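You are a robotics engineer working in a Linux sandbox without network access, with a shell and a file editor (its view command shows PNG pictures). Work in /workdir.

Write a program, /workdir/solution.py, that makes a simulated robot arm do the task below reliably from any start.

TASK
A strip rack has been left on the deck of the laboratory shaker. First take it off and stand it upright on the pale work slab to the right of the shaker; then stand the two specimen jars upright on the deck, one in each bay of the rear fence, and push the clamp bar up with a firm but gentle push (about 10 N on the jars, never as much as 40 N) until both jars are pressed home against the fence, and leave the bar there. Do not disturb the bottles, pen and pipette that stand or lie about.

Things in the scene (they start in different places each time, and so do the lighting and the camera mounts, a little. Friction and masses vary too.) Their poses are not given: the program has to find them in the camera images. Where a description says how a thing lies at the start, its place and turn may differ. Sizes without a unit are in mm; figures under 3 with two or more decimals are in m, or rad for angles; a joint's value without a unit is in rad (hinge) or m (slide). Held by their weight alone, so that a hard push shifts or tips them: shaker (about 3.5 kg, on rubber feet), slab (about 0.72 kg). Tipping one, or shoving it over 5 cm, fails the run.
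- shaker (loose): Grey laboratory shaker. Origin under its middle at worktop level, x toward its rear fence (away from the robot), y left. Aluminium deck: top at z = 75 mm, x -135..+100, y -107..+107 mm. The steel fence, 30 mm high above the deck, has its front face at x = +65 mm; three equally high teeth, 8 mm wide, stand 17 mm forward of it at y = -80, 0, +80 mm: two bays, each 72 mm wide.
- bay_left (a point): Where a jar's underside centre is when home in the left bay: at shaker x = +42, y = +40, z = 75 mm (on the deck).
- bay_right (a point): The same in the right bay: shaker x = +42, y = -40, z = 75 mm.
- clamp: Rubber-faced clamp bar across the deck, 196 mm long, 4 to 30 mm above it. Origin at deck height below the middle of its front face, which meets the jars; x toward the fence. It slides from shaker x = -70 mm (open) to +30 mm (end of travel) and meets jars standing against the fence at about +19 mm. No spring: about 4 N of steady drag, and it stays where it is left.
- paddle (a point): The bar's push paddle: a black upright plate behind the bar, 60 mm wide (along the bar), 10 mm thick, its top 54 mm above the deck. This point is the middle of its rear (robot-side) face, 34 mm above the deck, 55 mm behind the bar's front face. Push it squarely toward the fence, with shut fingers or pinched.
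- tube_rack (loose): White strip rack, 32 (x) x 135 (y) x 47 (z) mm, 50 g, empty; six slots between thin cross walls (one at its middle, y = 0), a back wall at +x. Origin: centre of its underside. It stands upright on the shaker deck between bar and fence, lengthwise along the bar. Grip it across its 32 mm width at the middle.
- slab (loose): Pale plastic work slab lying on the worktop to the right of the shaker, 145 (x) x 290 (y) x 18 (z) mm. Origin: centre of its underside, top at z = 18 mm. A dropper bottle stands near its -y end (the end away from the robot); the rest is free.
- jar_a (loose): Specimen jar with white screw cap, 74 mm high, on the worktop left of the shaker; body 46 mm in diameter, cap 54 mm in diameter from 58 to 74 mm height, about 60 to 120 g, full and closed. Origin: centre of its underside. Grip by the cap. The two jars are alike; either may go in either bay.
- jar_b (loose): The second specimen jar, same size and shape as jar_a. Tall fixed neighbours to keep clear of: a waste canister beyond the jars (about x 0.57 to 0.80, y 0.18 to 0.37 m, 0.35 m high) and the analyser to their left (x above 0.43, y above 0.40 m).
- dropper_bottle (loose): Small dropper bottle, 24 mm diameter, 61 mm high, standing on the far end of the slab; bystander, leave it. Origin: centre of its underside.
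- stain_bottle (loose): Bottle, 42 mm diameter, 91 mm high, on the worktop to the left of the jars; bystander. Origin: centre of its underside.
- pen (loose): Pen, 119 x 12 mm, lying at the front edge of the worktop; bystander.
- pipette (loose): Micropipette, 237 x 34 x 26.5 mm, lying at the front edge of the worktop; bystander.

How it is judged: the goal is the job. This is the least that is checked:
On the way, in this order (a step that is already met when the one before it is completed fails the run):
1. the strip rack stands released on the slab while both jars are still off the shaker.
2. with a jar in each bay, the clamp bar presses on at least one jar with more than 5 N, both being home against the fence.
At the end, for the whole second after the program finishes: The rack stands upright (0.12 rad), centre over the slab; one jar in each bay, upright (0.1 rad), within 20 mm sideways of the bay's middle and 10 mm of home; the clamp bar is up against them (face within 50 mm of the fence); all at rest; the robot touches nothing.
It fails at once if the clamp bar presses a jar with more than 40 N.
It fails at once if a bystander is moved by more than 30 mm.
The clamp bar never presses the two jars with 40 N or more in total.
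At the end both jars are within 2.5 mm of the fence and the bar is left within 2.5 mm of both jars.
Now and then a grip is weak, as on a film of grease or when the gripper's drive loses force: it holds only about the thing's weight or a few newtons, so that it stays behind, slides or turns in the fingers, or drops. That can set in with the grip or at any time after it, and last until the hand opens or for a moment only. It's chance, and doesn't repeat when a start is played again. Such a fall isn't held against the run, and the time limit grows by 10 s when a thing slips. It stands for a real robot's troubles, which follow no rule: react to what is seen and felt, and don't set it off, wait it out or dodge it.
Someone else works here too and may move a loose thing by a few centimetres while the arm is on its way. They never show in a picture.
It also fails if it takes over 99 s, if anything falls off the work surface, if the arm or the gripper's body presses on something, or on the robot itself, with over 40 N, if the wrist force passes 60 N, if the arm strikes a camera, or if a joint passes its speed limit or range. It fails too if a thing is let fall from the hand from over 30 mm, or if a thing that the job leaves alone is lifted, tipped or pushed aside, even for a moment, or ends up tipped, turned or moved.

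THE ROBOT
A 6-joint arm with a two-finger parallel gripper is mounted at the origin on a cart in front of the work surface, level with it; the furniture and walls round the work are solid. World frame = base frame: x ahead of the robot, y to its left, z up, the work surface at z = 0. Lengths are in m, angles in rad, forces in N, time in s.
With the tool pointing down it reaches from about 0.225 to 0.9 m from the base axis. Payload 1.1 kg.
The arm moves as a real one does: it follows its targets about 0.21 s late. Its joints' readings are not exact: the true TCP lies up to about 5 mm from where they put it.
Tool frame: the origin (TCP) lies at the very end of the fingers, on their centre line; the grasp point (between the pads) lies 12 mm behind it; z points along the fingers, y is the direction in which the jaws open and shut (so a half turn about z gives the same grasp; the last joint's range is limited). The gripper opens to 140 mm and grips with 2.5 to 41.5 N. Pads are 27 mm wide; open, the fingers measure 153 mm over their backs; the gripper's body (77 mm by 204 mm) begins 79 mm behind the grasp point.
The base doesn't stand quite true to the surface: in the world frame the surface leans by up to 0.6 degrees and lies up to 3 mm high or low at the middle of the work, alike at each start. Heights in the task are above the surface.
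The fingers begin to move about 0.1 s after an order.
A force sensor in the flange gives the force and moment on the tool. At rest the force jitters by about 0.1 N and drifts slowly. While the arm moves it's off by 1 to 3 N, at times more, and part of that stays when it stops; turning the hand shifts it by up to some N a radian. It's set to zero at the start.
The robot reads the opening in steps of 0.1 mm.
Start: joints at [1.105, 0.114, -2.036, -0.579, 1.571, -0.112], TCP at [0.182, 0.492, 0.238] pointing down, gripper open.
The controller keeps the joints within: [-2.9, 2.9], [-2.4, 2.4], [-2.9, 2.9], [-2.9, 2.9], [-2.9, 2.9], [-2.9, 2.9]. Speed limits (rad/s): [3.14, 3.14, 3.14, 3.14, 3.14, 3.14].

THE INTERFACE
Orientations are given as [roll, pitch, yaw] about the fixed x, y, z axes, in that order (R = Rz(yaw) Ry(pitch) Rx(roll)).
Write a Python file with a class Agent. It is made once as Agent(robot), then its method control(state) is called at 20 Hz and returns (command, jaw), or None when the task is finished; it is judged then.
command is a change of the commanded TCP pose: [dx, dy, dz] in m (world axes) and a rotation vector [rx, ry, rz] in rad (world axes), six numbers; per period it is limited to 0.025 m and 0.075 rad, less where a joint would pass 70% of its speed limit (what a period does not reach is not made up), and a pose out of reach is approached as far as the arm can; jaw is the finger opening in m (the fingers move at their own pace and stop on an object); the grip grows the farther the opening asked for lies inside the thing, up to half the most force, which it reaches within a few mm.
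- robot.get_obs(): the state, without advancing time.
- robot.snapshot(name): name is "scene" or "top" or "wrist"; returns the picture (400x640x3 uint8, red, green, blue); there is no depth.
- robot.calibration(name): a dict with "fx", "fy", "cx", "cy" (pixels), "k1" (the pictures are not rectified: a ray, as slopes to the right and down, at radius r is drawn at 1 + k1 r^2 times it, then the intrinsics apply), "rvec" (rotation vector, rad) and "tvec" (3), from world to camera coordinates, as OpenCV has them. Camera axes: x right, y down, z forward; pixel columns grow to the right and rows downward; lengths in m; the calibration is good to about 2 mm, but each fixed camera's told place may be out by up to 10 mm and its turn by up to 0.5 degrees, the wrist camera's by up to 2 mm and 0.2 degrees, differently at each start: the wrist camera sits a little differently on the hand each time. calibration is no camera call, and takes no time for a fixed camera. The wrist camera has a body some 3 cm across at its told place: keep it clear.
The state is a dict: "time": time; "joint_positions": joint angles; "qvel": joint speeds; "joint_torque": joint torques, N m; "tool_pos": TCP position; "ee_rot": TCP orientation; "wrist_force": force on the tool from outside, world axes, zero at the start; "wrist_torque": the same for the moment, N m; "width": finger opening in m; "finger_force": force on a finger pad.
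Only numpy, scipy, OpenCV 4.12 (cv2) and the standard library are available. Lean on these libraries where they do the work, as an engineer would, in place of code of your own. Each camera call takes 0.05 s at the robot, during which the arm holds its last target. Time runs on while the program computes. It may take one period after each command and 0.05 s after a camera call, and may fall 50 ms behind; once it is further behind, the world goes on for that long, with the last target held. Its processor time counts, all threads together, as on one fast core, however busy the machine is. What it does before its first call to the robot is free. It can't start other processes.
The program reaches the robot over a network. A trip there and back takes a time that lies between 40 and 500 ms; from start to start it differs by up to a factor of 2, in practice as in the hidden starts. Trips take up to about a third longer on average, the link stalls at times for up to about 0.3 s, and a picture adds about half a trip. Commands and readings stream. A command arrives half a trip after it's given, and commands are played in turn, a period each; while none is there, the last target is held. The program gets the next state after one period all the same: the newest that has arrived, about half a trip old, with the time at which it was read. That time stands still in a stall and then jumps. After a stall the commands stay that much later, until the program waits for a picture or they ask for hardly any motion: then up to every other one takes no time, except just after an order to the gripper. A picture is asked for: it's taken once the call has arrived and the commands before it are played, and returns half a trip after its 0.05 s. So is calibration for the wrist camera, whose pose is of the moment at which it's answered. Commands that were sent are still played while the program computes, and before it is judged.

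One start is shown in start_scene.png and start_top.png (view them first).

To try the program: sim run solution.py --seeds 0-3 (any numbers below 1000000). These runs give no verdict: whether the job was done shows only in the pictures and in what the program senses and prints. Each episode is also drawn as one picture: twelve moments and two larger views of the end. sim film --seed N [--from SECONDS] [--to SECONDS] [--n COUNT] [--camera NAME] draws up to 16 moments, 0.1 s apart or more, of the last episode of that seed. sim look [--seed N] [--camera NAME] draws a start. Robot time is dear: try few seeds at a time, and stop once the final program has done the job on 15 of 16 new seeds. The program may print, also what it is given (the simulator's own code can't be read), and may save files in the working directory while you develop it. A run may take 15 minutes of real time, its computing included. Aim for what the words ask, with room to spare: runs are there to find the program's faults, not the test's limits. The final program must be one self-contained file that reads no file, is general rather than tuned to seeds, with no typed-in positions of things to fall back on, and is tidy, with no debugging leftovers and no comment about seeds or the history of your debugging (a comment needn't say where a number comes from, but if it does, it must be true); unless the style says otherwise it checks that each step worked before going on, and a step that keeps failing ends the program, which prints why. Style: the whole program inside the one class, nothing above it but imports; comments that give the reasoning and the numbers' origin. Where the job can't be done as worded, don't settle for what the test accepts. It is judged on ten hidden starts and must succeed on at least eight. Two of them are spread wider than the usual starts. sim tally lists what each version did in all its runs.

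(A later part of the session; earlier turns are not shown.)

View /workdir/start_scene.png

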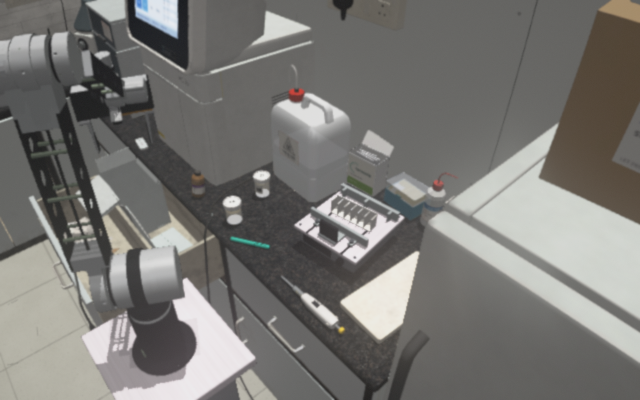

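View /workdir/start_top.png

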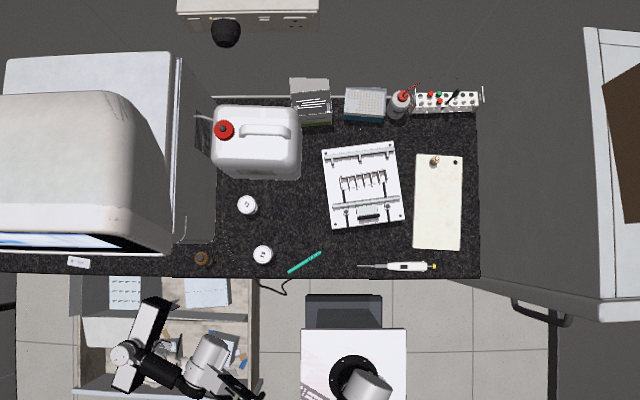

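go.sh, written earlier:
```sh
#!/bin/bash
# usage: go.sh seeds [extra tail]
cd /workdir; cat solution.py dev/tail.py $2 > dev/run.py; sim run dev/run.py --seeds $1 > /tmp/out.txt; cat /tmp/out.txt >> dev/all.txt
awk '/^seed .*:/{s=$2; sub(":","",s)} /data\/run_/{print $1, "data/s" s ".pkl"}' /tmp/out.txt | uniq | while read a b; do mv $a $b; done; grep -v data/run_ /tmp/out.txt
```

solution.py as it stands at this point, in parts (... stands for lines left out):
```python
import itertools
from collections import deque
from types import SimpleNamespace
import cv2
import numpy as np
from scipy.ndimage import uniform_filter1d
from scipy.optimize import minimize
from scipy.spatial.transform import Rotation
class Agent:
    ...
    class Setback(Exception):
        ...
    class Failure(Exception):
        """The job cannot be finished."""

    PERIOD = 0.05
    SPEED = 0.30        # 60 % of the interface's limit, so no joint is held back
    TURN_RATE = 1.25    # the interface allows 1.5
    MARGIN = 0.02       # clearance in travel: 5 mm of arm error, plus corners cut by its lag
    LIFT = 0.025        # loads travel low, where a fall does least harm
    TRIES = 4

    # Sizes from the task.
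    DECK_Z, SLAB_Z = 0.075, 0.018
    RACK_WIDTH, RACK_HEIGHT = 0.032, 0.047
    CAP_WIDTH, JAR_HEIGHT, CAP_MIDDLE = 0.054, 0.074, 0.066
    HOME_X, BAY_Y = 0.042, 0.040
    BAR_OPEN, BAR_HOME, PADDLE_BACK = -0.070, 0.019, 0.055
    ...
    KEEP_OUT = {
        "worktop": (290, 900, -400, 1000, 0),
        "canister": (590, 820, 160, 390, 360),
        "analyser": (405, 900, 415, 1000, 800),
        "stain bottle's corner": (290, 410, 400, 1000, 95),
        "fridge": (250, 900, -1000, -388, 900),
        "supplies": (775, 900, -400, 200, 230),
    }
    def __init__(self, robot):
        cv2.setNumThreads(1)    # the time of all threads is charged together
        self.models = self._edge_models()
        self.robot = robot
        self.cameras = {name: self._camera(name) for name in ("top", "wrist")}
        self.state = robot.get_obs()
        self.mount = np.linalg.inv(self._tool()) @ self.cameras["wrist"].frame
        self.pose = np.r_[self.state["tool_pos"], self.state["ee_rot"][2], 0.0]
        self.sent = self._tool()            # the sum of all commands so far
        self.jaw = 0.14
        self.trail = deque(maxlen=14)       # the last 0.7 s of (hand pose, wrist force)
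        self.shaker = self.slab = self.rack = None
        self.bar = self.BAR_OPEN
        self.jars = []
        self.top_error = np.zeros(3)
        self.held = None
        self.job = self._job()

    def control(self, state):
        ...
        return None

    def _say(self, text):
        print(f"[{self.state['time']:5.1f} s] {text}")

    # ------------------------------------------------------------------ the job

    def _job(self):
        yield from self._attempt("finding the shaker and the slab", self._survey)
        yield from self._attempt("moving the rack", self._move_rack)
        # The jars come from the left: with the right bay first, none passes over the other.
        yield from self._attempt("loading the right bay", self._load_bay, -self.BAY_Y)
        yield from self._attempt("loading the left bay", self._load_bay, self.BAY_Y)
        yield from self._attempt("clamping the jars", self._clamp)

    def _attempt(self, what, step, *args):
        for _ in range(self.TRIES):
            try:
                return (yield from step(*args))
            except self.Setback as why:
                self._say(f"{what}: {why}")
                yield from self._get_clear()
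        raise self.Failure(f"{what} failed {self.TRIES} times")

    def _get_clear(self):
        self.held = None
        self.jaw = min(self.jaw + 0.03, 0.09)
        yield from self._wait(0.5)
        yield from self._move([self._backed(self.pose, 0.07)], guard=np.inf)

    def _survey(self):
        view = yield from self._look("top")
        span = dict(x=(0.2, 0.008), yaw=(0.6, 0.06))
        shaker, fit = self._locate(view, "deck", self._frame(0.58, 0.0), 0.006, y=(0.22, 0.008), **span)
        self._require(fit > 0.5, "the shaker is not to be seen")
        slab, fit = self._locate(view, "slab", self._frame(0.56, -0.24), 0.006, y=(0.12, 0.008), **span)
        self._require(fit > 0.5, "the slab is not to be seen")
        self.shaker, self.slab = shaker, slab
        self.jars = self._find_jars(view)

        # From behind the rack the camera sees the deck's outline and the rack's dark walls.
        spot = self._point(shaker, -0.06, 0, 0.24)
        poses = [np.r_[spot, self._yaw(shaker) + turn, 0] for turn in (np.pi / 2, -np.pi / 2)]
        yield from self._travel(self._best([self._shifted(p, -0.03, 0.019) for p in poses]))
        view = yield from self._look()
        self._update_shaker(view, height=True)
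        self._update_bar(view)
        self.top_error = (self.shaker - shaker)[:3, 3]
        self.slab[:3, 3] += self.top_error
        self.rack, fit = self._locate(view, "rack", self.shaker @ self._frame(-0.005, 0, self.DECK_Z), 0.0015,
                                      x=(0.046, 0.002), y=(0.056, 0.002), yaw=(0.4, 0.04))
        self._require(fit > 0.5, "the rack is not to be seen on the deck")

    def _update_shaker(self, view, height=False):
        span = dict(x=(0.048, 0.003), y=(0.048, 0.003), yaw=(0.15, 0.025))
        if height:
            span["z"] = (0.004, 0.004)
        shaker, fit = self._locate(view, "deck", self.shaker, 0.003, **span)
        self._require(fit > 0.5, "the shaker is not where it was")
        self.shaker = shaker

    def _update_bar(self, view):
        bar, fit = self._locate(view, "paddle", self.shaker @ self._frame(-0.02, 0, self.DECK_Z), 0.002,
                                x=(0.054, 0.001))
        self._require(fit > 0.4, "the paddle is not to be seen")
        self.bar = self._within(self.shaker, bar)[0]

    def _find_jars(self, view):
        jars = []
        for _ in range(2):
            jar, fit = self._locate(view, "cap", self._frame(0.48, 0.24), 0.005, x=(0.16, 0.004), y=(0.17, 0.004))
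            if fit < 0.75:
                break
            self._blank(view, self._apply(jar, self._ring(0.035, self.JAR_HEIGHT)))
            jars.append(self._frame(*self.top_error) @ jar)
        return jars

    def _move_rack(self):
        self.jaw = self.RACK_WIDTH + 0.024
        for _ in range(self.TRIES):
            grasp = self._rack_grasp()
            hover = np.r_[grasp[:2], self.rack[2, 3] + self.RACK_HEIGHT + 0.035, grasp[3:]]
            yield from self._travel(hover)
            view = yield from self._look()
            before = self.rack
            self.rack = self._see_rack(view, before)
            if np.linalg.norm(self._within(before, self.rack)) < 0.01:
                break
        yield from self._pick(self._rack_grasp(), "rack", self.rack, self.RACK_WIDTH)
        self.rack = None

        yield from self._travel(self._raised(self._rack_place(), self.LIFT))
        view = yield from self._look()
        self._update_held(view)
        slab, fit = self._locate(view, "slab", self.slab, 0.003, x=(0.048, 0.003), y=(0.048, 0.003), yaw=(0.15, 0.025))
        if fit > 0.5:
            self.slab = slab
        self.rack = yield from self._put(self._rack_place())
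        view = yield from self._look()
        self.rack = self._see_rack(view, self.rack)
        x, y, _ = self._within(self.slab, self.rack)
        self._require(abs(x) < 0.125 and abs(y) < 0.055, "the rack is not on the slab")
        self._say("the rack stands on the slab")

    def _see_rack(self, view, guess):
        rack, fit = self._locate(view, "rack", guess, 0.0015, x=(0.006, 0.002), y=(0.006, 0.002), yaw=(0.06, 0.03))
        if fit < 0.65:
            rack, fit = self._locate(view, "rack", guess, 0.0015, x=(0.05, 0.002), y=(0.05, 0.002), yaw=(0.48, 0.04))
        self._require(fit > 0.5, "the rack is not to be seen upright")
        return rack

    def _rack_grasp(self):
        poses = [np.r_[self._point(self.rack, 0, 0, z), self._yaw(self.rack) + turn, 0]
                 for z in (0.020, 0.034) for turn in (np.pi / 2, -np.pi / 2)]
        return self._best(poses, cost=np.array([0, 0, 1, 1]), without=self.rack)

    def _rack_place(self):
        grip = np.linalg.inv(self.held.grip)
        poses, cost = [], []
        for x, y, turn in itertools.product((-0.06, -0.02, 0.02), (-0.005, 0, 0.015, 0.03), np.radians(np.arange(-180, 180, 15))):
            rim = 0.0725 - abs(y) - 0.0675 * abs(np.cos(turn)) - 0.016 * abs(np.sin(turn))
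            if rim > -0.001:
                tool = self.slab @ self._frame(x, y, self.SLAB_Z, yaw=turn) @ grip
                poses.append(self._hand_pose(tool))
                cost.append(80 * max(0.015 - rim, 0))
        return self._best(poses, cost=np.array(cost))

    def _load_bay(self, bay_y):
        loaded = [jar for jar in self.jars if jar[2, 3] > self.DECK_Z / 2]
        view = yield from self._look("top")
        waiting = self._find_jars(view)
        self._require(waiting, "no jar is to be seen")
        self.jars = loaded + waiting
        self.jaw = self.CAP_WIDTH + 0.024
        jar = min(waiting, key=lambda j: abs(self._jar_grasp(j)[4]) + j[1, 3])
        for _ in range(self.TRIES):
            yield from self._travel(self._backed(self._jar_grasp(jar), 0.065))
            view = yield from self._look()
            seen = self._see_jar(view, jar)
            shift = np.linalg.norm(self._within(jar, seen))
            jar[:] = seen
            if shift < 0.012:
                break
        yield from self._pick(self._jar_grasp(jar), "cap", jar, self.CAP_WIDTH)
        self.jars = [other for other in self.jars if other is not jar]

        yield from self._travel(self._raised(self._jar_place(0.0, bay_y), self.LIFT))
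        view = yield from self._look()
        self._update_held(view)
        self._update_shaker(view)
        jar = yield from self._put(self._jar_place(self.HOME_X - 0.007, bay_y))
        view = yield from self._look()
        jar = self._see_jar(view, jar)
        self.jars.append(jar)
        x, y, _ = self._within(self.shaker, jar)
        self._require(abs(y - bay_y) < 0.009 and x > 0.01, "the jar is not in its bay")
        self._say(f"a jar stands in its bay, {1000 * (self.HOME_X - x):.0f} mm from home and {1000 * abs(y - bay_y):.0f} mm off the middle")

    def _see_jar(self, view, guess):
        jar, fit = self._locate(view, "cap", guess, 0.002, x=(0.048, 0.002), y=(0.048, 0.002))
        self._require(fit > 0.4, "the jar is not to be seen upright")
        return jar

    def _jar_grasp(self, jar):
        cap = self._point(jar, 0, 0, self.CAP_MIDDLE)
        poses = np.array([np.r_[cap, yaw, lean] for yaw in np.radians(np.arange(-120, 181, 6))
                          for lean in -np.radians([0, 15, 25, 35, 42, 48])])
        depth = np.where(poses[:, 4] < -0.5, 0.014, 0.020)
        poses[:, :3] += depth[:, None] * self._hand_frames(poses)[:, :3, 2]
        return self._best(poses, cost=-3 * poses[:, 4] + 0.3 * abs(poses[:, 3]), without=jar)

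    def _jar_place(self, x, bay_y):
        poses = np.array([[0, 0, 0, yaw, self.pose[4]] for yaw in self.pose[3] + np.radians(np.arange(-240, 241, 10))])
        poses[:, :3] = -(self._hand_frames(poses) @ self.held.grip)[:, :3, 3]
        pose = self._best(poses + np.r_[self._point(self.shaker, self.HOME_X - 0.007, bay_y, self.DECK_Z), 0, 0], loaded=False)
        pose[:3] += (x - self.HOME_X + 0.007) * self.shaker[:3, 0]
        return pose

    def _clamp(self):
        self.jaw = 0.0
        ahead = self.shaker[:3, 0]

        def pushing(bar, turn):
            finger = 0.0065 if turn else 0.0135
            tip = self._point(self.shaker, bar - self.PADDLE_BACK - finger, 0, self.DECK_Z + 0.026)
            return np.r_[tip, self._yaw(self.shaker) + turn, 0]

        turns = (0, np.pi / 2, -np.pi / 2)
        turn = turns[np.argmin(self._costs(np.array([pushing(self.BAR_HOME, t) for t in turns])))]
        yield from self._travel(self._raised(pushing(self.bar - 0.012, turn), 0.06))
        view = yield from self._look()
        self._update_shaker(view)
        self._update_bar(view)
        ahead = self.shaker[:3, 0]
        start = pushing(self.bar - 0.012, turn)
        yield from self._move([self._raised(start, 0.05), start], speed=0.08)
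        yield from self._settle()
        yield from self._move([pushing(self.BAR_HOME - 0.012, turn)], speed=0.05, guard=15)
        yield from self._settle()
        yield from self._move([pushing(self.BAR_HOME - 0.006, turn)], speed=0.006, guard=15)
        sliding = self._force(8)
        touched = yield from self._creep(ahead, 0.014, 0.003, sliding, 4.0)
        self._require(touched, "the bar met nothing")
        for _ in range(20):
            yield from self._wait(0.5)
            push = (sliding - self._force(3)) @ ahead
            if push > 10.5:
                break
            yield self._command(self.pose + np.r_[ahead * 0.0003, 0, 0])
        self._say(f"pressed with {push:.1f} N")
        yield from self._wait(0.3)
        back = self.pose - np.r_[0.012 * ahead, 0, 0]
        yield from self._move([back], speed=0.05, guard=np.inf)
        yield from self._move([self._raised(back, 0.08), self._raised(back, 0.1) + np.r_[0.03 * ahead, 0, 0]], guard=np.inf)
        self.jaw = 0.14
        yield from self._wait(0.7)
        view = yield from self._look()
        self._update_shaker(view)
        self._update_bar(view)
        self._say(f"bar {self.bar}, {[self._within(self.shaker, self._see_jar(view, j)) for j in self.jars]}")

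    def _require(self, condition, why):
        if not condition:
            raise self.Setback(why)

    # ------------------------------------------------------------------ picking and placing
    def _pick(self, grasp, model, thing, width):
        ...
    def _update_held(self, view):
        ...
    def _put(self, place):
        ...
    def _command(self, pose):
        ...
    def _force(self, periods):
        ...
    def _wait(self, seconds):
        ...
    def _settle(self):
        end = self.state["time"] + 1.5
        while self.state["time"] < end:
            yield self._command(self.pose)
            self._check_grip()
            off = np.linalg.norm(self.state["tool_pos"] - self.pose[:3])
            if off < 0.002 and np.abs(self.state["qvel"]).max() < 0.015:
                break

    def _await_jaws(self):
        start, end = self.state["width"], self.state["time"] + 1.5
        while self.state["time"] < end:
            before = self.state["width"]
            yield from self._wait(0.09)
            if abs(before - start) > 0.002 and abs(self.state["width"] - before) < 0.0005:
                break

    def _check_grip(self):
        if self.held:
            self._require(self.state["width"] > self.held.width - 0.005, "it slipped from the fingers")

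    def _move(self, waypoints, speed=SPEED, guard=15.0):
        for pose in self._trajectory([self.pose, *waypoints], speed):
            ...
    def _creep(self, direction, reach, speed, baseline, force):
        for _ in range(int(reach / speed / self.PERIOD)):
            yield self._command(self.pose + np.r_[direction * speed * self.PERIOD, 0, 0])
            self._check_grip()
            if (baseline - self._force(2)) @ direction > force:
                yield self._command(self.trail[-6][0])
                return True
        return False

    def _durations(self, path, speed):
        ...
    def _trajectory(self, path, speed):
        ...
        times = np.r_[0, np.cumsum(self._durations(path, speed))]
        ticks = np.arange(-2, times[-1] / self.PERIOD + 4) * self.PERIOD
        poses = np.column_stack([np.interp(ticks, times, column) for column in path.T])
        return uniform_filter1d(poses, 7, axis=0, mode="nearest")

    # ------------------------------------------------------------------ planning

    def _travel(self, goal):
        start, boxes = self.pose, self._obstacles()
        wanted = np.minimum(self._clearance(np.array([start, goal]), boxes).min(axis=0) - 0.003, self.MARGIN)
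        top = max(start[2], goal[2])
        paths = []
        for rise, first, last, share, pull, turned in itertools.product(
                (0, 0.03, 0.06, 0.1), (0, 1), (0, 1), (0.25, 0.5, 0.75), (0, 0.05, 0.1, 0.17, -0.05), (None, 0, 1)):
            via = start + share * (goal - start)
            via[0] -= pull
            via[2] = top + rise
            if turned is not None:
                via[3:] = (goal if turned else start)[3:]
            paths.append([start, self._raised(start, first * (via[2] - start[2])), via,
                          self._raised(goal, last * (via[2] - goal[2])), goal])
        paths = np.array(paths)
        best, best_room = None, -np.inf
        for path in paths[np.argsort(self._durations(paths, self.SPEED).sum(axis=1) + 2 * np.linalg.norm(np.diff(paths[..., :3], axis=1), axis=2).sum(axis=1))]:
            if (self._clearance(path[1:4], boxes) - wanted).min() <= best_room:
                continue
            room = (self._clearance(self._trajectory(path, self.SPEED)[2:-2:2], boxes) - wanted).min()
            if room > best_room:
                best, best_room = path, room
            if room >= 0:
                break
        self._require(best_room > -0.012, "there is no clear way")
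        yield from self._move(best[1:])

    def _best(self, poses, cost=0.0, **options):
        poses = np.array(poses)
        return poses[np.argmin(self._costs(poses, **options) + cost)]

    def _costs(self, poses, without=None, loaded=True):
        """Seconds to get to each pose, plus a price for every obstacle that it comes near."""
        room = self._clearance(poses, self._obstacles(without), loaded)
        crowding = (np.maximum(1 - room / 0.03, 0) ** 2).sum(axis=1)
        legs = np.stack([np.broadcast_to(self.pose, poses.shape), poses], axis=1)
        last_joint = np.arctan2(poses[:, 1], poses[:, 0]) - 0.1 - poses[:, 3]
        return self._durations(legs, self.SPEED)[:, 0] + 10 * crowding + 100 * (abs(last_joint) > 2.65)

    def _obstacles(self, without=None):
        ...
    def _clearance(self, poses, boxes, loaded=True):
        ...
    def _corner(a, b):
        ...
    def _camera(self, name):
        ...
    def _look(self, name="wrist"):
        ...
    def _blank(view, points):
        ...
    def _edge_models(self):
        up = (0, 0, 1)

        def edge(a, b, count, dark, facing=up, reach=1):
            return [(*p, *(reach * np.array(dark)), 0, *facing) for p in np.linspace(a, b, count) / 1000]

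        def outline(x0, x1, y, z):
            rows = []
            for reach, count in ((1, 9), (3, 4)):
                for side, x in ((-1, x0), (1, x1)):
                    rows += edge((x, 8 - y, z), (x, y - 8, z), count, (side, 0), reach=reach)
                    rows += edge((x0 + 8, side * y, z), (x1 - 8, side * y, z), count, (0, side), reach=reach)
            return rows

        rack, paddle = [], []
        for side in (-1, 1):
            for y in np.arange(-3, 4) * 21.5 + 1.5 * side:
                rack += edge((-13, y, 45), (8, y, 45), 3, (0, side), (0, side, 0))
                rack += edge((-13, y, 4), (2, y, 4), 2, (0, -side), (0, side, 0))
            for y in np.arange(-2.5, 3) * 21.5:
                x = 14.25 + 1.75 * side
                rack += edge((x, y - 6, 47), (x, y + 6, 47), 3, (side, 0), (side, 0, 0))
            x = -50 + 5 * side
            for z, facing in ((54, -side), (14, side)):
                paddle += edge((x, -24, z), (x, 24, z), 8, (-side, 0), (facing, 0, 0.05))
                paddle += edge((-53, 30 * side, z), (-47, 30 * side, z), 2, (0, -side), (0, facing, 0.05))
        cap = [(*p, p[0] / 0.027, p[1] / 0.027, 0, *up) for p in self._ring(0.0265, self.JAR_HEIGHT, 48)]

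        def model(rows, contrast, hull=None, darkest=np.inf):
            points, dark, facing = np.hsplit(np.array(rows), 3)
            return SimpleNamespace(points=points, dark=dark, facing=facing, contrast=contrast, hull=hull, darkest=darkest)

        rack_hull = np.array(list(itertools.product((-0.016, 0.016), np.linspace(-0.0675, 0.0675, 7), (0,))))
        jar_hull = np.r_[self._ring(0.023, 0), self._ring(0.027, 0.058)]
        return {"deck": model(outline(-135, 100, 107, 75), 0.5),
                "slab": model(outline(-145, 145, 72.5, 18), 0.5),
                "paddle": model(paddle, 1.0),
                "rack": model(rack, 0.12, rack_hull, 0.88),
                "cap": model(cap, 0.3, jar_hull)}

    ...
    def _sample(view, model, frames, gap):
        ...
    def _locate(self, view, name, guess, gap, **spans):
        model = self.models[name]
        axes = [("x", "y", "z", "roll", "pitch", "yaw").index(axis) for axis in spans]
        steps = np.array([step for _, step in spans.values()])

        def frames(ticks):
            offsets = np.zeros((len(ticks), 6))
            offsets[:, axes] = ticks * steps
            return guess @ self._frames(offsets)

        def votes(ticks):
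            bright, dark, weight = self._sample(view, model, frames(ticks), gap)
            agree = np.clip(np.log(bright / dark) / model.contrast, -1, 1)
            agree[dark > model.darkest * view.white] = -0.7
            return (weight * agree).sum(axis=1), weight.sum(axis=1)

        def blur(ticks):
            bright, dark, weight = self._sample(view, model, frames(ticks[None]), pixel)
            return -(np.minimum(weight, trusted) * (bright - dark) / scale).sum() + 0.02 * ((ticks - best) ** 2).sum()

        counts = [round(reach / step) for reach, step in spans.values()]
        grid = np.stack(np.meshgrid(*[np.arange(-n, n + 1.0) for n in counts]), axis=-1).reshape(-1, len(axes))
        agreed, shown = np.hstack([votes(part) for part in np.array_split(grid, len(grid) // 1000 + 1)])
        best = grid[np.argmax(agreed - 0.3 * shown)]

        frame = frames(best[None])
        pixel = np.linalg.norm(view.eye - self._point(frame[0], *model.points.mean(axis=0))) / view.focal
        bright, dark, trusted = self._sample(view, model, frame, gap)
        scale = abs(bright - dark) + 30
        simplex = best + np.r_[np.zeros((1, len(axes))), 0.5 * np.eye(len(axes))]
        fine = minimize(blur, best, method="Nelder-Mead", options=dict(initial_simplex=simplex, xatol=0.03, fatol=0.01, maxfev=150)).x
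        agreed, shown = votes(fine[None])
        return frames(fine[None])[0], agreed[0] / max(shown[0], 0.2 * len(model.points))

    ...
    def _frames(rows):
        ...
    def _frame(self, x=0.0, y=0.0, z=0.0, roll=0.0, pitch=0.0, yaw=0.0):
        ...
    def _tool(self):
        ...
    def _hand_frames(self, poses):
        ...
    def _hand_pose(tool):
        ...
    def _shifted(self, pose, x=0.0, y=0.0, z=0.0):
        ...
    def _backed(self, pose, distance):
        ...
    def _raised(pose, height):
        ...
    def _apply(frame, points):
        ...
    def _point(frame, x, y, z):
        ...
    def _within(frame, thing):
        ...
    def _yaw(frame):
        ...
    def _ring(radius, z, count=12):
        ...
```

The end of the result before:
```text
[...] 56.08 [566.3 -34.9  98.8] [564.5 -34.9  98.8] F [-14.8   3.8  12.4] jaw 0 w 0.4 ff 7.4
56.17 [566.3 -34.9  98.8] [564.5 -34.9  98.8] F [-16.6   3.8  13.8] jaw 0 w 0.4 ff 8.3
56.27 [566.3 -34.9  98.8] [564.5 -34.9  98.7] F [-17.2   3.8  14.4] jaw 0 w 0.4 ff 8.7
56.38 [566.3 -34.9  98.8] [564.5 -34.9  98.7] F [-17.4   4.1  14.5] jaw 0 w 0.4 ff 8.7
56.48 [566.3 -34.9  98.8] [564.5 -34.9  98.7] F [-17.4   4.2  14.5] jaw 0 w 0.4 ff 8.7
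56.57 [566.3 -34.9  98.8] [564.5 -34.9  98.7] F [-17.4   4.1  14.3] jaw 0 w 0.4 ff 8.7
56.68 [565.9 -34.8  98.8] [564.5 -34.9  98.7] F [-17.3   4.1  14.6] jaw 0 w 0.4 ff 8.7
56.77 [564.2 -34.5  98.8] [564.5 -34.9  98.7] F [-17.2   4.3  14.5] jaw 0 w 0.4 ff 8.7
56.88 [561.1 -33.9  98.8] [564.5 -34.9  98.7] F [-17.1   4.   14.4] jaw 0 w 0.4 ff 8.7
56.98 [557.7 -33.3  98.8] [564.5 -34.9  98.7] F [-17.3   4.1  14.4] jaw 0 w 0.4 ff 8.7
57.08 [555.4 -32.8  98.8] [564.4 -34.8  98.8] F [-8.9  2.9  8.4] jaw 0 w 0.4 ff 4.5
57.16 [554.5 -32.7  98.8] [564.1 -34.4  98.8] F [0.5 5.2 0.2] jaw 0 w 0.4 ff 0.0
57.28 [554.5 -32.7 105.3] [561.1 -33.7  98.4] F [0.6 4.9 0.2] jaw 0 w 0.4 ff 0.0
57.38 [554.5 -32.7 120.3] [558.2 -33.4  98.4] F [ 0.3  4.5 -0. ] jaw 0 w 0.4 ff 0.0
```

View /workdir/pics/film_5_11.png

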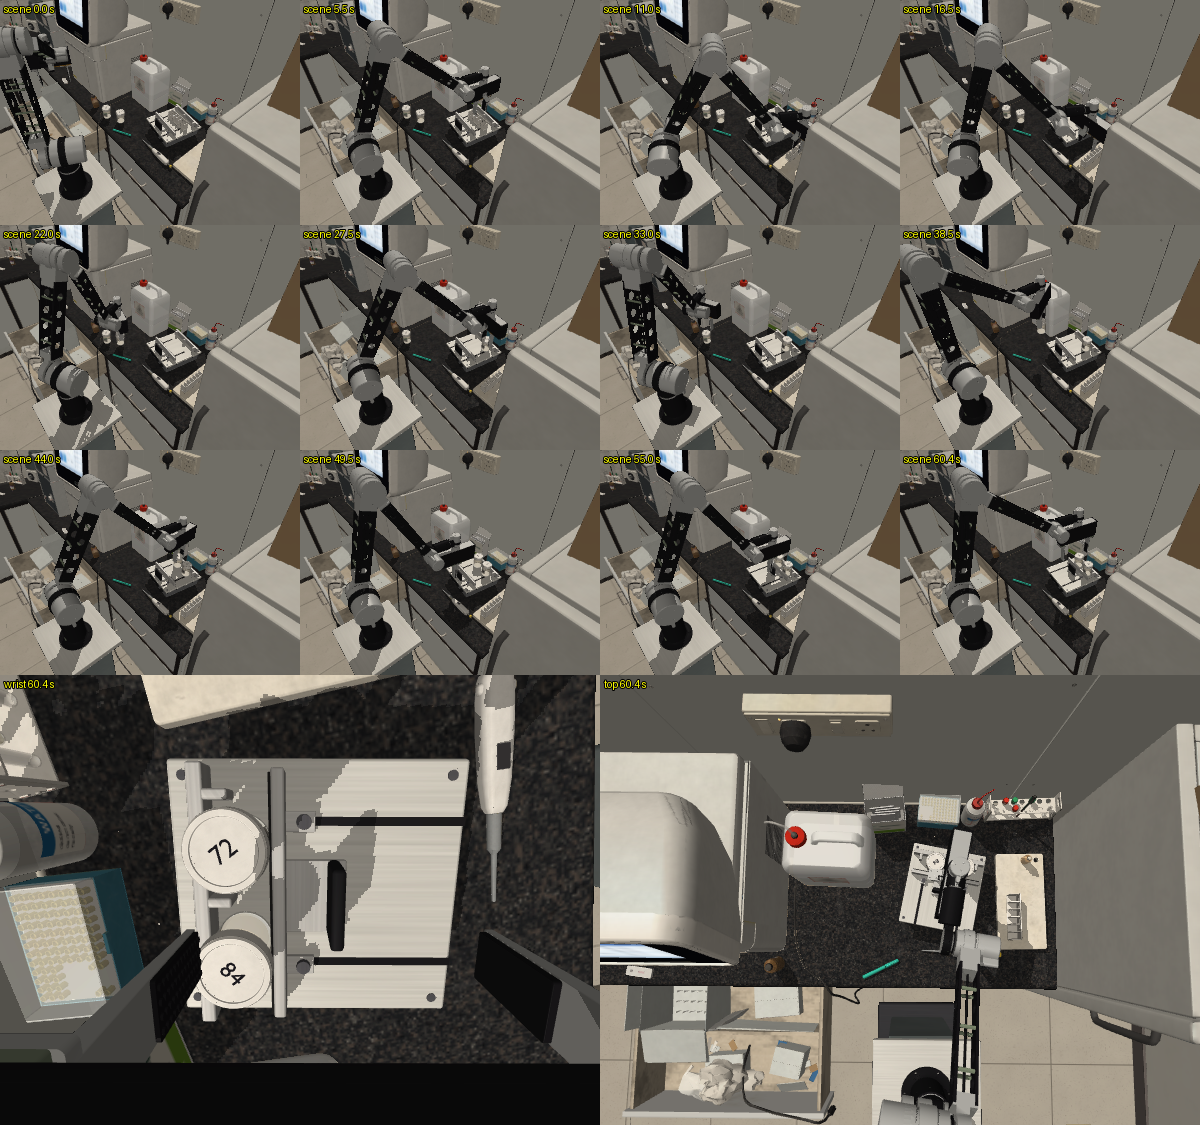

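```bash
cd /workdir; cat > dev/ed.py <<'E'
import re
s=open('/workdir/solution.py').read()
def rep(a,b,n=1):
    global s
    assert s.count(a)>=1,a
    assert n==0 or s.count(a)==n,(a,s.count(a))
    s=s.replace(a,b)
def fn(name,new):
    "replace method `name` (with decorator) by the text new"
    global s
    m=re.search(r'(    @staticmethod\n)?    def '+name+r'\(.*?\n(?=\n    (def |@|# ---)|\Z)',s,re.S); assert m,name
    s=s[:m.start()]+(new.strip('\n')+'\n' if new else '')+s[m.end()+(0 if new else 1):]
def save(): open('/workdir/solution.py','w').write(s)
E
cat > /tmp/e.py <<'E'
import sys; sys.path.insert(0,'/workdir/dev')
from ed import *
rep("LIFT = 0.025        # loads travel low, where a fall does least harm","LIFT = 0.032        # loads travel low, yet one that stays behind leaves the fingers (22 mm)")
rep("        self.jars = []\n","        self.jars = []\n        self.lost_at = None\n")
fn('_job','''
    def _job(self):
        yield from self._attempt("finding the things", self._survey)
        yield from self._attempt("moving the rack", self._move_rack, self._refind_rack)
        self.jars = self._jars_on_worktop((yield from self._look("top"))) or self.jars
        yield from self._attempt("loading the jars", self._load_jars, self._refind_jars)
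        yield from self._attempt("clamping the jars", self._clamp)
''')
fn('_attempt','''
    def _attempt(self, what, step, recover=None):
        for tried in range(self.TRIES):
            try:
                if tried and recover:
                    yield from recover()
                return (yield from step())
            except self.Setback as why:
                self._say(f"{what}: {why}")
                yield from self._get_clear()
        raise self.Failure(f"{what} failed {self.TRIES} times")
''')
fn('_get_clear','''
    def _get_clear(self):
        """Backs off after a setback. A load that is still held stays in the hand."""
        yield from self._wait(0.3)
        if self.held and self._dropped():
            self.held = None
        if not self.held:
            if self.state["finger_force"] > 0.5:
                self.jaw = self.state["width"] + 0.016
                yield from self._await_jaws()
            for pose in self._trajectory([self.pose, self._backed(self.pose, 0.05)], self.SPEED):
                yield self._command(pose)
''')
fn('_survey','''
    def _survey(self):
        view = yield from self._look("top")
        span = dict(x=(0.2, 0.008), yaw=(0.6, 0.06))
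        shaker, fit = self._locate(view, "deck", self._frame(0.58, 0.0), 0.006, y=(0.22, 0.008), **span)
        self._require(fit > 0.5, "the shaker is not to be seen")
        slab, fit = self._locate(view, "slab", self._frame(0.56, -0.24), 0.006, y=(0.12, 0.008), **span)
        self._require(fit > 0.5, "the slab is not to be seen")
        self.shaker, self.slab = shaker, slab
        self.jars = self._jars_on_worktop(view)

        view = yield from self._view_deck()
        self.top_error = (self.shaker - shaker)[:3, 3]
        self.slab[:3, 3] += self.top_error
        self.rack, fit = self._locate(view, "rack", self.shaker @ self._frame(-0.005, 0, self.DECK_Z), 0.0015,
                                      x=(0.046, 0.002), y=(0.064, 0.002), yaw=(0.48, 0.04))
        self._require(fit > 0.5, "the rack is not to be seen on the deck")

    def _view_deck(self):
        """Looks from behind the rack's place: that shows the deck's outline and the rack's walls."""
        self.jaw = 0.14
        spot = self._point(self.shaker, -0.06, 0, 0.24)
        poses = [np.r_[spot, self._yaw(self.shaker) + turn, 0] for turn in (np.pi / 2, -np.pi / 2)]
        yield from self._travel(self._best([self._shifted(p, -0.03, 0.019) for p in poses]))
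        view = yield from self._look()
        self._update_shaker(view, z=(0.004, 0.004))
        self._update_bar(view)
        return view
''')
fn('_update_shaker','''
    def _update_shaker(self, view, **more):
        shaker, fit = self._locate(view, "deck", self.shaker, 0.003, **self.NUDGE, **more)
        self._require(fit > 0.4, "the shaker is not where it was")
        self.shaker = shaker
''')
rep("    TRIES = 4\n","    TRIES = 4\n    NUDGE = dict(x=(0.048, 0.003), y=(0.048, 0.003), yaw=(0.15, 0.025))\n")
fn('_find_jars','''
    def _jars_on_worktop(self, view):
        jars = self._caps(view, self._frame(0.52, 0.2), 0.005, 0.8, x=(0.2, 0.004), y=(0.22, 0.004))
        return [self._frame(*self.top_error) @ jar for jar in jars]

    def _jars_on_deck(self, view):
        middle = self.shaker @ self._frame(0, 0, self.DECK_Z)
        return self._caps(view, middle, 0.0015, 0.45, "pale cap", x=(0.05, 0.0015), y=(0.1, 0.0015))

    def _caps(self, view, middle, gap, least_fit, model="cap", **spans):
        jars = []
        for _ in range(2):
            jar, fit = self._locate(view, model, middle, gap, **spans)
            if fit < least_fit:
                break
            self._blank(view, self._apply(jar, self._ring(0.032, self.JAR_HEIGHT)))
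            jars.append(jar)
        return jars
''')
fn('_move_rack','''
    def _move_rack(self):
        if not self.held and not self._rack_is_on_slab():
            self.jaw = self.RACK_WIDTH + 0.024
            self.rack = yield from self._close_in(self.rack, self._rack_grasp, self._see_rack)
            yield from self._pick(self.rack, self._rack_grasp(self.rack), "rack", self.RACK_WIDTH)
        if self.held:
            self.rack = None
            yield from self._travel(self._raised(self._rack_place(), self.LIFT))
            view = yield from self._look()
            slab, fit = self._locate(view, "slab", self.slab, 0.003, **self.NUDGE)
            self._require(fit > 0.3, "the slab is not where it was")
            self.slab = slab
            self.rack = yield from self._put(self._rack_place(), self._sits_as_gripped(view))
            self.rack = self._see_rack((yield from self._look()), self.rack)
        self._require(self._rack_is_on_slab(), "the rack is not on the slab")
        self._say("the rack stands on the slab")

    def _rack_is_on_slab(self):
        x, y, z = self._within(self.slab, self.rack)
        return abs(x) < 0.11 and abs(y) < 0.04 and abs(z - self.SLAB_Z) < 0.008

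    def _refind_rack(self):
        if self.held:
            return
        place = self.lost_at if self.rack is None else self.rack
        self.jaw = 0.14
        poses = [np.r_[place[:2, 3], 0.22, yaw, 0] for yaw in np.radians(np.arange(-90, 91, 30))]
        yield from self._travel(self._best([self._shifted(p, -0.02) for p in poses]))
        view = yield from self._look()
        found = [self._locate(view, "rack", self._frame(*place[:2, 3], self.shaker[2, 3] + z, yaw=self._yaw(place)), 0.0015,
                              x=(0.06, 0.003), y=(0.081, 0.003), yaw=(0.72, 0.06)) for z in (self.DECK_Z, self.SLAB_Z, 0)]
        rack, fit = max(found, key=lambda match: match[1])
        self._require(fit > 0.6, "the rack is not to be seen upright")
        self.rack = rack
''')
fn('_rack_grasp','''
    def _rack_grasp(self, rack):
        poses = [np.r_[self._point(rack, 0, 0, z), self._yaw(rack) + turn * np.pi / 2, 0]
                 for z in (0.025, 0.035) for turn in (-3, -1, 1, 3)]
        return self._best(poses, cost=np.repeat([0, 2.5], 4), without=rack)
''')
rep("cost.append(80 * max(0.015 - rim, 0))","cost.append(80 * max(0.015 - rim, 0) + 10 * abs(y))")
fn('_load_bay','''
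    def _load_jars(self):
        # The jars come from the left: with the right bay first, none passes over the other.
        for side, bay_y in (("right", -self.BAY_Y), ("left", self.BAY_Y)):
            if not any(self._in_bay(jar, bay_y) for jar in self.jars):
                yield from self._load_bay(bay_y)
                self._say(f"a jar stands in the {side} bay")

    def _in_bay(self, jar, bay_y):
        x, y, z = self._within(self.shaker, jar)
        return abs(y - bay_y) < 0.009 and x > 0.02 and z > self.DECK_Z / 2

    def _load_bay(self, bay_y):
        if not self.held:
            waiting = [jar for jar in self.jars if not self._in_bay(jar, -bay_y)]
            self._require(waiting, "a jar is missing")
            self.jaw = self.CAP_WIDTH + 0.024
            jar = min(waiting, key=lambda j: abs(self._jar_grasp(j)[4]) + j[1, 3])
            jar = yield from self._close_in(jar, self._jar_grasp, self._see_jar)
            yield from self._pick(jar, self._jar_grasp(jar), "pale cap", self.CAP_WIDTH)
            self.jars = [other for other in self.jars if other is not jar]
        before_bay = self._jar_place(bay_y) - np.r_[0.04 * self.shaker[:3, 0], 0, 0]
        yield from self._travel(self._raised(before_bay, self.LIFT))
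        view = yield from self._look()
        self._update_shaker(view)
        jar = yield from self._put(self._jar_place(bay_y), self._sits_as_gripped(view))
        self.jars.append(jar)
        jar[:] = self._see_jar((yield from self._look()), jar)
        self._require(self._in_bay(jar, bay_y), "the jar is not in its bay")

    def _refind_jars(self):
        if self.held:
            return
        on_deck = self._jars_on_deck((yield from self._view_deck()))
        self.jars = on_deck + self._jars_on_worktop((yield from self._look("top")))
        if len(self.jars) < 2:
            yield from self._travel(np.array([0.36, -0.17, 0.24, self.pose[3], 0]))
            yield from self._settle()
            self.jars = on_deck + self._jars_on_worktop((yield from self._look("top")))
        self._require(len(self.jars) >= 2, "a jar is not to be seen upright")
''')
fn('_see_jar','''
    def _see_jar(self, view, guess):
        model = "pale cap" if guess[2, 3] > self.DECK_Z / 2 else "cap"
        jar, fit = self._locate(view, model, guess, 0.0015, x=(0.048, 0.0015), y=(0.048, 0.0015))
        self._require(fit > 0.35, "the jar is not to be seen upright")
        return jar
''')
rep("""        depth = np.where(poses[:, 4] < -0.5, 0.014, 0.020)
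        poses[:, :3] += depth[:, None] * self""","        poses[:, :3] += 0.014 * self")
fn('_jar_place','''
    def _jar_place(self, bay_y):
        poses = np.array([[0, 0, 0, yaw, self.pose[4]] for yaw in self.pose[3] + np.radians(np.arange(-240, 241, 10))])
        spot = self._point(self.shaker, self.HOME_X - 0.007, bay_y, self.DECK_Z)
        poses[:, :3] = spot - (self._hand_frames(poses) @ self.held.grip)[:, :3, 3]
        return self._best(poses, cost=0.5 * abs(poses[:, 3]), loaded=False)
''')
fn('_clamp','''
    def _clamp(self):
        self.jaw = 0.0
        ways = [(0, -0.15, 0.0135), (np.pi / 2, 0, 0.0065), (-np.pi / 2, 0, 0.0065)]
        way = ways[np.argmin(self._costs(np.array([self._pushing(self.BAR_HOME, *w) for w in ways])) + [0, 4, 4])]
        yield from self._travel(self._raised(self._pushing(self.bar - 0.012, *way), 0.06))
        view = yield from self._look()
        self._update_shaker(view)
        self._update_bar(view)
        ahead = self.shaker[:3, 0]
        start = self._pushing(self.bar - 0.012, *way)
        yield from self._move([self._raised(start, 0.05), start], speed=0.08, guard=8)
        yield from self._move([self._pushing(self.BAR_HOME - 0.010, *way)], speed=0.05)
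        yield from self._move([self._pushing(self.BAR_HOME - 0.003, *way)], speed=0.008)
        sliding = self._force(6)
        touched = yield from self._creep(ahead, 0.014, 0.003, sliding, 3.0)
        self._require(touched, "the bar met nothing")
        for _ in range(6):
            yield from self._wait(0.6)
            push = (sliding - self._force(3)) @ ahead
            if push > self.PUSH - 1:
                break
            yield self._command(self.pose + np.r_[ahead * (self.PUSH - max(push, 4)) / 6000, 0, 0])
        yield from self._wait(0.3)
        back = self.pose - np.r_[0.012 * ahead, 0, 0]
        yield from self._move([back], speed=0.05, guard=np.inf)
        yield from self._move([self._raised(back, 0.08)], guard=np.inf)
        self._require(push > self.PUSH - 1, f"the push reached only {push:.1f} N")

        self.jaw = 0.14
        yield from self._travel(np.r_[self._point(self.shaker, -0.01, 0, 0.2), self.pose[3], 0])
        view = yield from self._look()
        self._update_shaker(view)
        self._update_bar(view)
        gaps = [self.HOME_X - self._within(self.shaker, self._see_jar(view, jar))[0] for jar in self.jars]
        gaps = 1000 * np.array([*gaps, self.BAR_HOME - self.bar])
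        self._say(f"pressed with {push:.1f} N; the jars and the bar are seen {gaps.round(1)} mm short of home")
        self._require(gaps.max() < 2.5, "the jars are not home")

    def _pushing(self, bar, turn, lean, finger):
        tip = self._point(self.shaker, bar - self.PADDLE_BACK - finger, 0, self.DECK_Z + 0.032)
        return np.r_[tip, self._yaw(self.shaker) + turn, lean]
''')
rep("    TRIES = 4\n","    PUSH = 11.5\n    TRIES = 4\n")
fn('_pick','''
    def _close_in(self, thing, grasp_for, see):
        for _ in range(self.TRIES):
            yield from self._travel(self._backed(grasp_for(thing), 0.06))
            seen = see((yield from self._look()), thing)
            shift = np.linalg.norm(self._within(thing, seen))
            thing[:] = seen
            if shift < 0.012 and np.abs(grasp_for(thing) - self.pose)[3:].max() < 0.25:
                return thing
        raise self.Setback("it does not stay in one place")

    def _pick(self, thing, grasp, model, width):
        yield from self._move([self._backed(grasp, 0.045), grasp], speed=0.08, guard=8)
        yield from self._settle()
        self.jaw = width - 0.01
        yield from self._await_jaws()
        self._require(abs(self.state["width"] - width) < 0.004, "the fingers did not close on it")
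        view = yield from self._look()
        grip = np.linalg.inv(view.tool) @ thing
        grip[1, 3] = 0
        seen, fit = self._locate(view, model, view.tool @ grip, 0.001, x=(0.002, 0.001), y=(0.002, 0.001))
        self.held = SimpleNamespace(model=model, fit=fit, width=self.state["width"], grip=np.linalg.inv(view.tool) @ seen)
        yield from self._move([self._raised(grasp, self.LIFT)], speed=0.1)
        if not self._sits_as_gripped((yield from self._look())):
            yield from self._put(grasp, False)
            raise self.Setback("it slid in the fingers")
''')
fn('_update_held','''
    def _sits_as_gripped(self, view):
        expected = view.tool @ self.held.grip
        seen, fit = self._locate(view, self.held.model, expected, 0.001, z=(0.006, 0.002))
        return fit > self.held.fit - 0.35 and abs(self._within(expected, seen)[2]) < 0.004
''')
fn('_put','''
    def _put(self, place, as_gripped):
        thing = self._hand_frames(place)[0] @ self.held.grip
        above = self._raised(place, self.LIFT)
        height = 0.005 if as_gripped else self.LIFT
        yield from self._move([above, self._raised(place, height)], speed=0.08, guard=8)
        yield from self._settle()
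        touched = yield from self._creep(np.array([0, 0, -1.0]), height + 0.012, 0.007, self._force(3), 2.5)
        self._require(touched, "it met no support")
        self.jaw = self.held.width + 0.016
        self.held = None
        yield from self._await_jaws()
        yield from self._move([self._backed(self.pose, 0.065)], speed=0.15, guard=np.inf)
        return self._frame(*thing[:3, 3], yaw=self._yaw(thing))
''')
fn('_check_grip','''
    def _dropped(self):
        return self.state["width"] < self.held.width - 0.005

    def _check_grip(self):
        if self.held:
            self.lost_at = self._tool() @ self.held.grip
            self._require(not self._dropped(), "it slipped from the fingers")
''')
rep("self.trail[-6][0]","self.trail[-8][0]")
fn('_travel','''
    def _travel(self, goal):
        start, boxes = self.pose, self._obstacles()
        wanted = np.minimum(self._clearance(np.array([start, goal]), boxes).min(axis=0) - 0.003, self.MARGIN)
        paths = self._paths(start, goal)
        seconds = self._durations(paths, self.SPEED)
        heights = (paths[:, 1:, 2] + paths[:, :-1, 2]) / 2 - min(start[2], goal[2])
        lengths = np.linalg.norm(np.diff(paths[..., :3], axis=1), axis=2)
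        cost = (seconds * (1 + (15 if self.held else 0) * heights) + 2 * lengths).sum(axis=1)
        best, best_room = None, -0.012
        for batch in np.array_split(paths[np.argsort(cost)], len(paths) // 20):
            probes = np.concatenate([batch[:, 1:-1], (batch[:, 1:] + batch[:, :-1]) / 2], axis=1)
            rough = (self._clearance(probes.reshape(-1, 5), boxes) - wanted).reshape(len(batch), -1).min(axis=1)
            for path in batch[rough > best_room + 0.001]:
                room = (self._clearance(self._trajectory(path, self.SPEED)[2:-2], boxes) - wanted).min()
                if room > best_room:
                    best, best_room = path, room
                if best_room > -0.002:
                    return (yield from self._move(best[1:]))
        self._require(best is not None, "there is no clear way")
        yield from self._move(best[1:])

    def _paths(self, start, goal):
        spots = [start[:2] + share * (goal - start)[:2] - [pull, 0] for share in (0.3, 0.5, 0.7) for pull in (0, 0.05, 0.1, 0.17)]
        spots += [self._point(self.shaker, -0.01, y, 0)[:2] for y in (0.14, -0.14, -0.19)]
        paths = []
        for spot, rise in itertools.product(spots, (0, 0.025, 0.05, 0.09)):
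            before, after = np.linalg.norm(spot - start[:2]), np.linalg.norm(spot - goal[:2])
            for turned in (before / (before + after + 1e-6), 0, 1):
                via = np.r_[spot, max(start[2], goal[2]) + rise, start[3:] + turned * (goal - start)[3:]]
                ramps = [[end + (via - end) * [a, a, b, a, a] for a, b in ((0.5, 0.5), (0, 1), (0.7, 0))] for end in (start, goal)]
                paths += [[start, first, via, last, goal] for first, last in itertools.product(*ramps)]
        return np.array(paths)
''')
rep("best = grid[np.argmax(agreed - 0.3 * shown)]","best = grid[np.argmax(agreed - 0.3 * shown - model.inertia * np.linalg.norm(grid, axis=1))]")
rep("hull=None, darkest=np.inf):","hull=None, darkest=np.inf, inertia=0.0):");rep("darkest=darkest)","darkest=darkest, inertia=inertia)")
rep("107, 75), 0.5)","107, 75), 0.5, inertia=0.25)");rep("72.5, 18), 0.5)","72.5, 18), 0.5, inertia=0.3)")
save()
E
python3 /tmp/e.py; time dev/go.sh 1,5,13,20
```

```text
seed 1: ran (23.32 s, 1.23 s of it while the program computed)
  peaks (forces smoothed over 0.04 s; joint_speed as a share of its limit): {'wrist_N': 14.35, 'joint_speed': 0.62}
  printed:
    [ 16.0 s] the rack stands on the slab
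    Traceback (most recent call last):
      File "/workdir/dev/run.py", line 768, in control
        try: o=super().control(st)
               ~~~~~~~~~~~~~~~^^^^
      File "/workdir/dev/run.py", line 81, in control
        return next(self.job), self.jaw
               ~~~~^^^^^^^^^^
      File "/workdir/dev/run.py", line 97, in _job
        yield from self._attempt("loading the jars", self._load_jars, self._refind_jars)
      File "/workdir/dev/run.py", line 105, in _attempt
        return (yield from step())
                ^^^^^^^^^^^^^^^^^
      File "/workdir/dev/run.py", line 242, in _load_jars
        yield from self._load_bay(bay_y)
      File "/workdir/dev/run.py", line 256, in _load_bay
        yield from self._pick(jar, self._jar_grasp(jar), "pale cap", self.CAP_WIDTH)
      File "/workdir/dev/run.py", line 364, in _pick
        seen, fit = self._locate(view, model, view.tool @ grip, 0.001, x=(0.002, 0.001), y=(0.002, 0.001))
                    ~~~~~~~~~~~~^^^^^^^^^^^^^^^^^^^^^^^^^^^^^^^^^^^^^^^^^^^^^^^^^^^^^^^^^^^^^^^^^^^^^^^^^^
      File "/workdir/dev/run.py", line 759, in _locate
        t=_t.process_time(); f,q=super()._locate(view,name,guess,gap,**sp)
                                 ~~~~~~~~~~~~~~~^^^^^^^^^^^^^^^^^^^^^^^^^^
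      File "/workdir/dev/run.py", line 654, in _locate
        model = self.models[name]
                ~~~~~~~~~~~^^^^^^
    KeyError: 'pale cap'
    
seed 5: ran (21.64 s, 1.07 s of it while the program computed)
  peaks (forces smoothed over 0.04 s; joint_speed as a share of its limit): {'wrist_N': 9.91, 'joint_speed': 0.28}
  printed:
    [ 14.9 s] the rack stands on the slab
    Traceback (most recent call last):
      File "/workdir/dev/run.py", line 768, in control
        try: o=super().control(st)
               ~~~~~~~~~~~~~~~^^^^
      File "/workdir/dev/run.py", line 81, in control
        return next(self.job), self.jaw
               ~~~~^^^^^^^^^^
      File "/workdir/dev/run.py", line 97, in _job
        yield from self._attempt("loading the jars", self._load_jars, self._refind_jars)
      File "/workdir/dev/run.py", line 105, in _attempt
        return (yield from step())
                ^^^^^^^^^^^^^^^^^
      File "/workdir/dev/run.py", line 242, in _load_jars
        yield from self._load_bay(bay_y)
      File "/workdir/dev/run.py", line 256, in _load_bay
        yield from self._pick(jar, self._jar_grasp(jar), "pale cap", self.CAP_WIDTH)
      File "/workdir/dev/run.py", line 364, in _pick
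        seen, fit = self._locate(view, model, view.tool @ grip, 0.001, x=(0.002, 0.001), y=(0.002, 0.001))
                    ~~~~~~~~~~~~^^^^^^^^^^^^^^^^^^^^^^^^^^^^^^^^^^^^^^^^^^^^^^^^^^^^^^^^^^^^^^^^^^^^^^^^^^
      File "/workdir/dev/run.py", line 759, in _locate
        t=_t.process_time(); f,q=super()._locate(view,name,guess,gap,**sp)
                                 ~~~~~~~~~~~~~~~^^^^^^^^^^^^^^^^^^^^^^^^^^
      File "/workdir/dev/run.py", line 654, in _locate
        model = self.models[name]
                ~~~~~~~~~~~^^^^^^
    KeyError: 'pale cap'
    
seed 13: ran (30.61 s, 2.63 s of it while the program computed)
  peaks (forces smoothed over 0.04 s; joint_speed as a share of its limit): {'wrist_N': 10.54, 'joint_speed': 0.44}; upsets: ['jar_a was moved 32 mm at 25.1 s']
  printed:
    [ 19.9 s] moving the rack: the rack is not to be seen upright
    [ 22.4 s] the rack stands on the slab
    Traceback (most recent call last):
      File "/workdir/dev/run.py", line 768, in control
        try: o=super().control(st)
               ~~~~~~~~~~~~~~~^^^^
      File "/workdir/dev/run.py", line 81, in control
        return next(self.job), self.jaw
               ~~~~^^^^^^^^^^
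      File "/workdir/dev/run.py", line 97, in _job
        yield from self._attempt("loading the jars", self._load_jars, self._refind_jars)
      File "/workdir/dev/run.py", line 105, in _attempt
        return (yield from step())
                ^^^^^^^^^^^^^^^^^
      File "/workdir/dev/run.py", line 242, in _load_jars
        yield from self._load_bay(bay_y)
      File "/workdir/dev/run.py", line 256, in _load_bay
        yield from self._pick(jar, self._jar_grasp(jar), "pale cap", self.CAP_WIDTH)
      File "/workdir/dev/run.py", line 364, in _pick
        seen, fit = self._locate(view, model, view.tool @ grip, 0.001, x=(0.002, 0.001), y=(0.002, 0.001))
                    ~~~~~~~~~~~~^^^^^^^^^^^^^^^^^^^^^^^^^^^^^^^^^^^^^^^^^^^^^^^^^^^^^^^^^^^^^^^^^^^^^^^^^^
      File "/workdir/dev/run.py", line 759, in _locate
        t=_t.process_time(); f,q=super()._locate(view,name,guess,gap,**sp)
                                 ~~~~~~~~~~~~~~~^^^^^^^^^^^^^^^^^^^^^^^^^^
      File "/workdir/dev/run.py", line 654, in _locate
        model = self.models[name]
                ~~~~~~~~~~~^^^^^^
    KeyError: 'pale cap'
    
seed 20: ran (22.12 s, 1.09 s of it while the program computed)
  peaks (forces smoothed over 0.04 s; joint_speed as a share of its limit): {'wrist_N': 10.73, 'joint_speed': 0.25}; upsets: ['jar_a was moved 26 mm at 17.2 s']
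  printed:
    [ 15.1 s] the rack stands on the slab
    Traceback (most recent call last):
      File "/workdir/dev/run.py", line 768, in control
        try: o=super().control(st)
               ~~~~~~~~~~~~~~~^^^^
      File "/workdir/dev/run.py", line 81, in control
        return next(self.job), self.jaw
               ~~~~^^^^^^^^^^
      File "/workdir/dev/run.py", line 97, in _job
        yield from self._attempt("loading the jars", self._load_jars, self._refind_jars)
      File "/workdir/dev/run.py", line 105, in _attempt
        return (yield from step())
                ^^^^^^^^^^^^^^^^^
      File "/workdir/dev/run.py", line 242, in _load_jars
        yield from self._load_bay(bay_y)
      File "/workdir/dev/run.py", line 256, in _load_bay
        yield from self._pick(jar, self._jar_grasp(jar), "pale cap", self.CAP_WIDTH)
      File "/workdir/dev/run.py", line 364, in _pick
        seen, fit = self._locate(view, model, view.tool @ grip, 0.001, x=(0.002, 0.001), y=(0.002, 0.001))
                    ~~~~~~~~~~~~^^^^^^^^^^^^^^^^^^^^^^^^^^^^^^^^^^^^^^^^^^^^^^^^^^^^^^^^^^^^^^^^^^^^^^^^^^
      File "/workdir/dev/run.py", line 759, in _locate
        t=_t.process_time(); f,q=super()._locate(view,name,guess,gap,**sp)
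                                 ~~~~~~~~~~~~~~~^^^^^^^^^^^^^^^^^^^^^^^^^^
      File "/workdir/dev/run.py", line 654, in _locate
        model = self.models[name]
                ~~~~~~~~~~~^^^^^^
    KeyError: 'pale cap'
    
seed 1 drawn, picture: /workdir/pics/film_9_1.png
seed 5 drawn, picture: /workdir/pics/film_9_5.png
seed 13 drawn, picture: /workdir/pics/film_9_13.png
seed 20 drawn, picture: /workdir/pics/film_9_20.png
4 run

real	0m32.621s
user	0m0.044s
sys	0m0.008s
```

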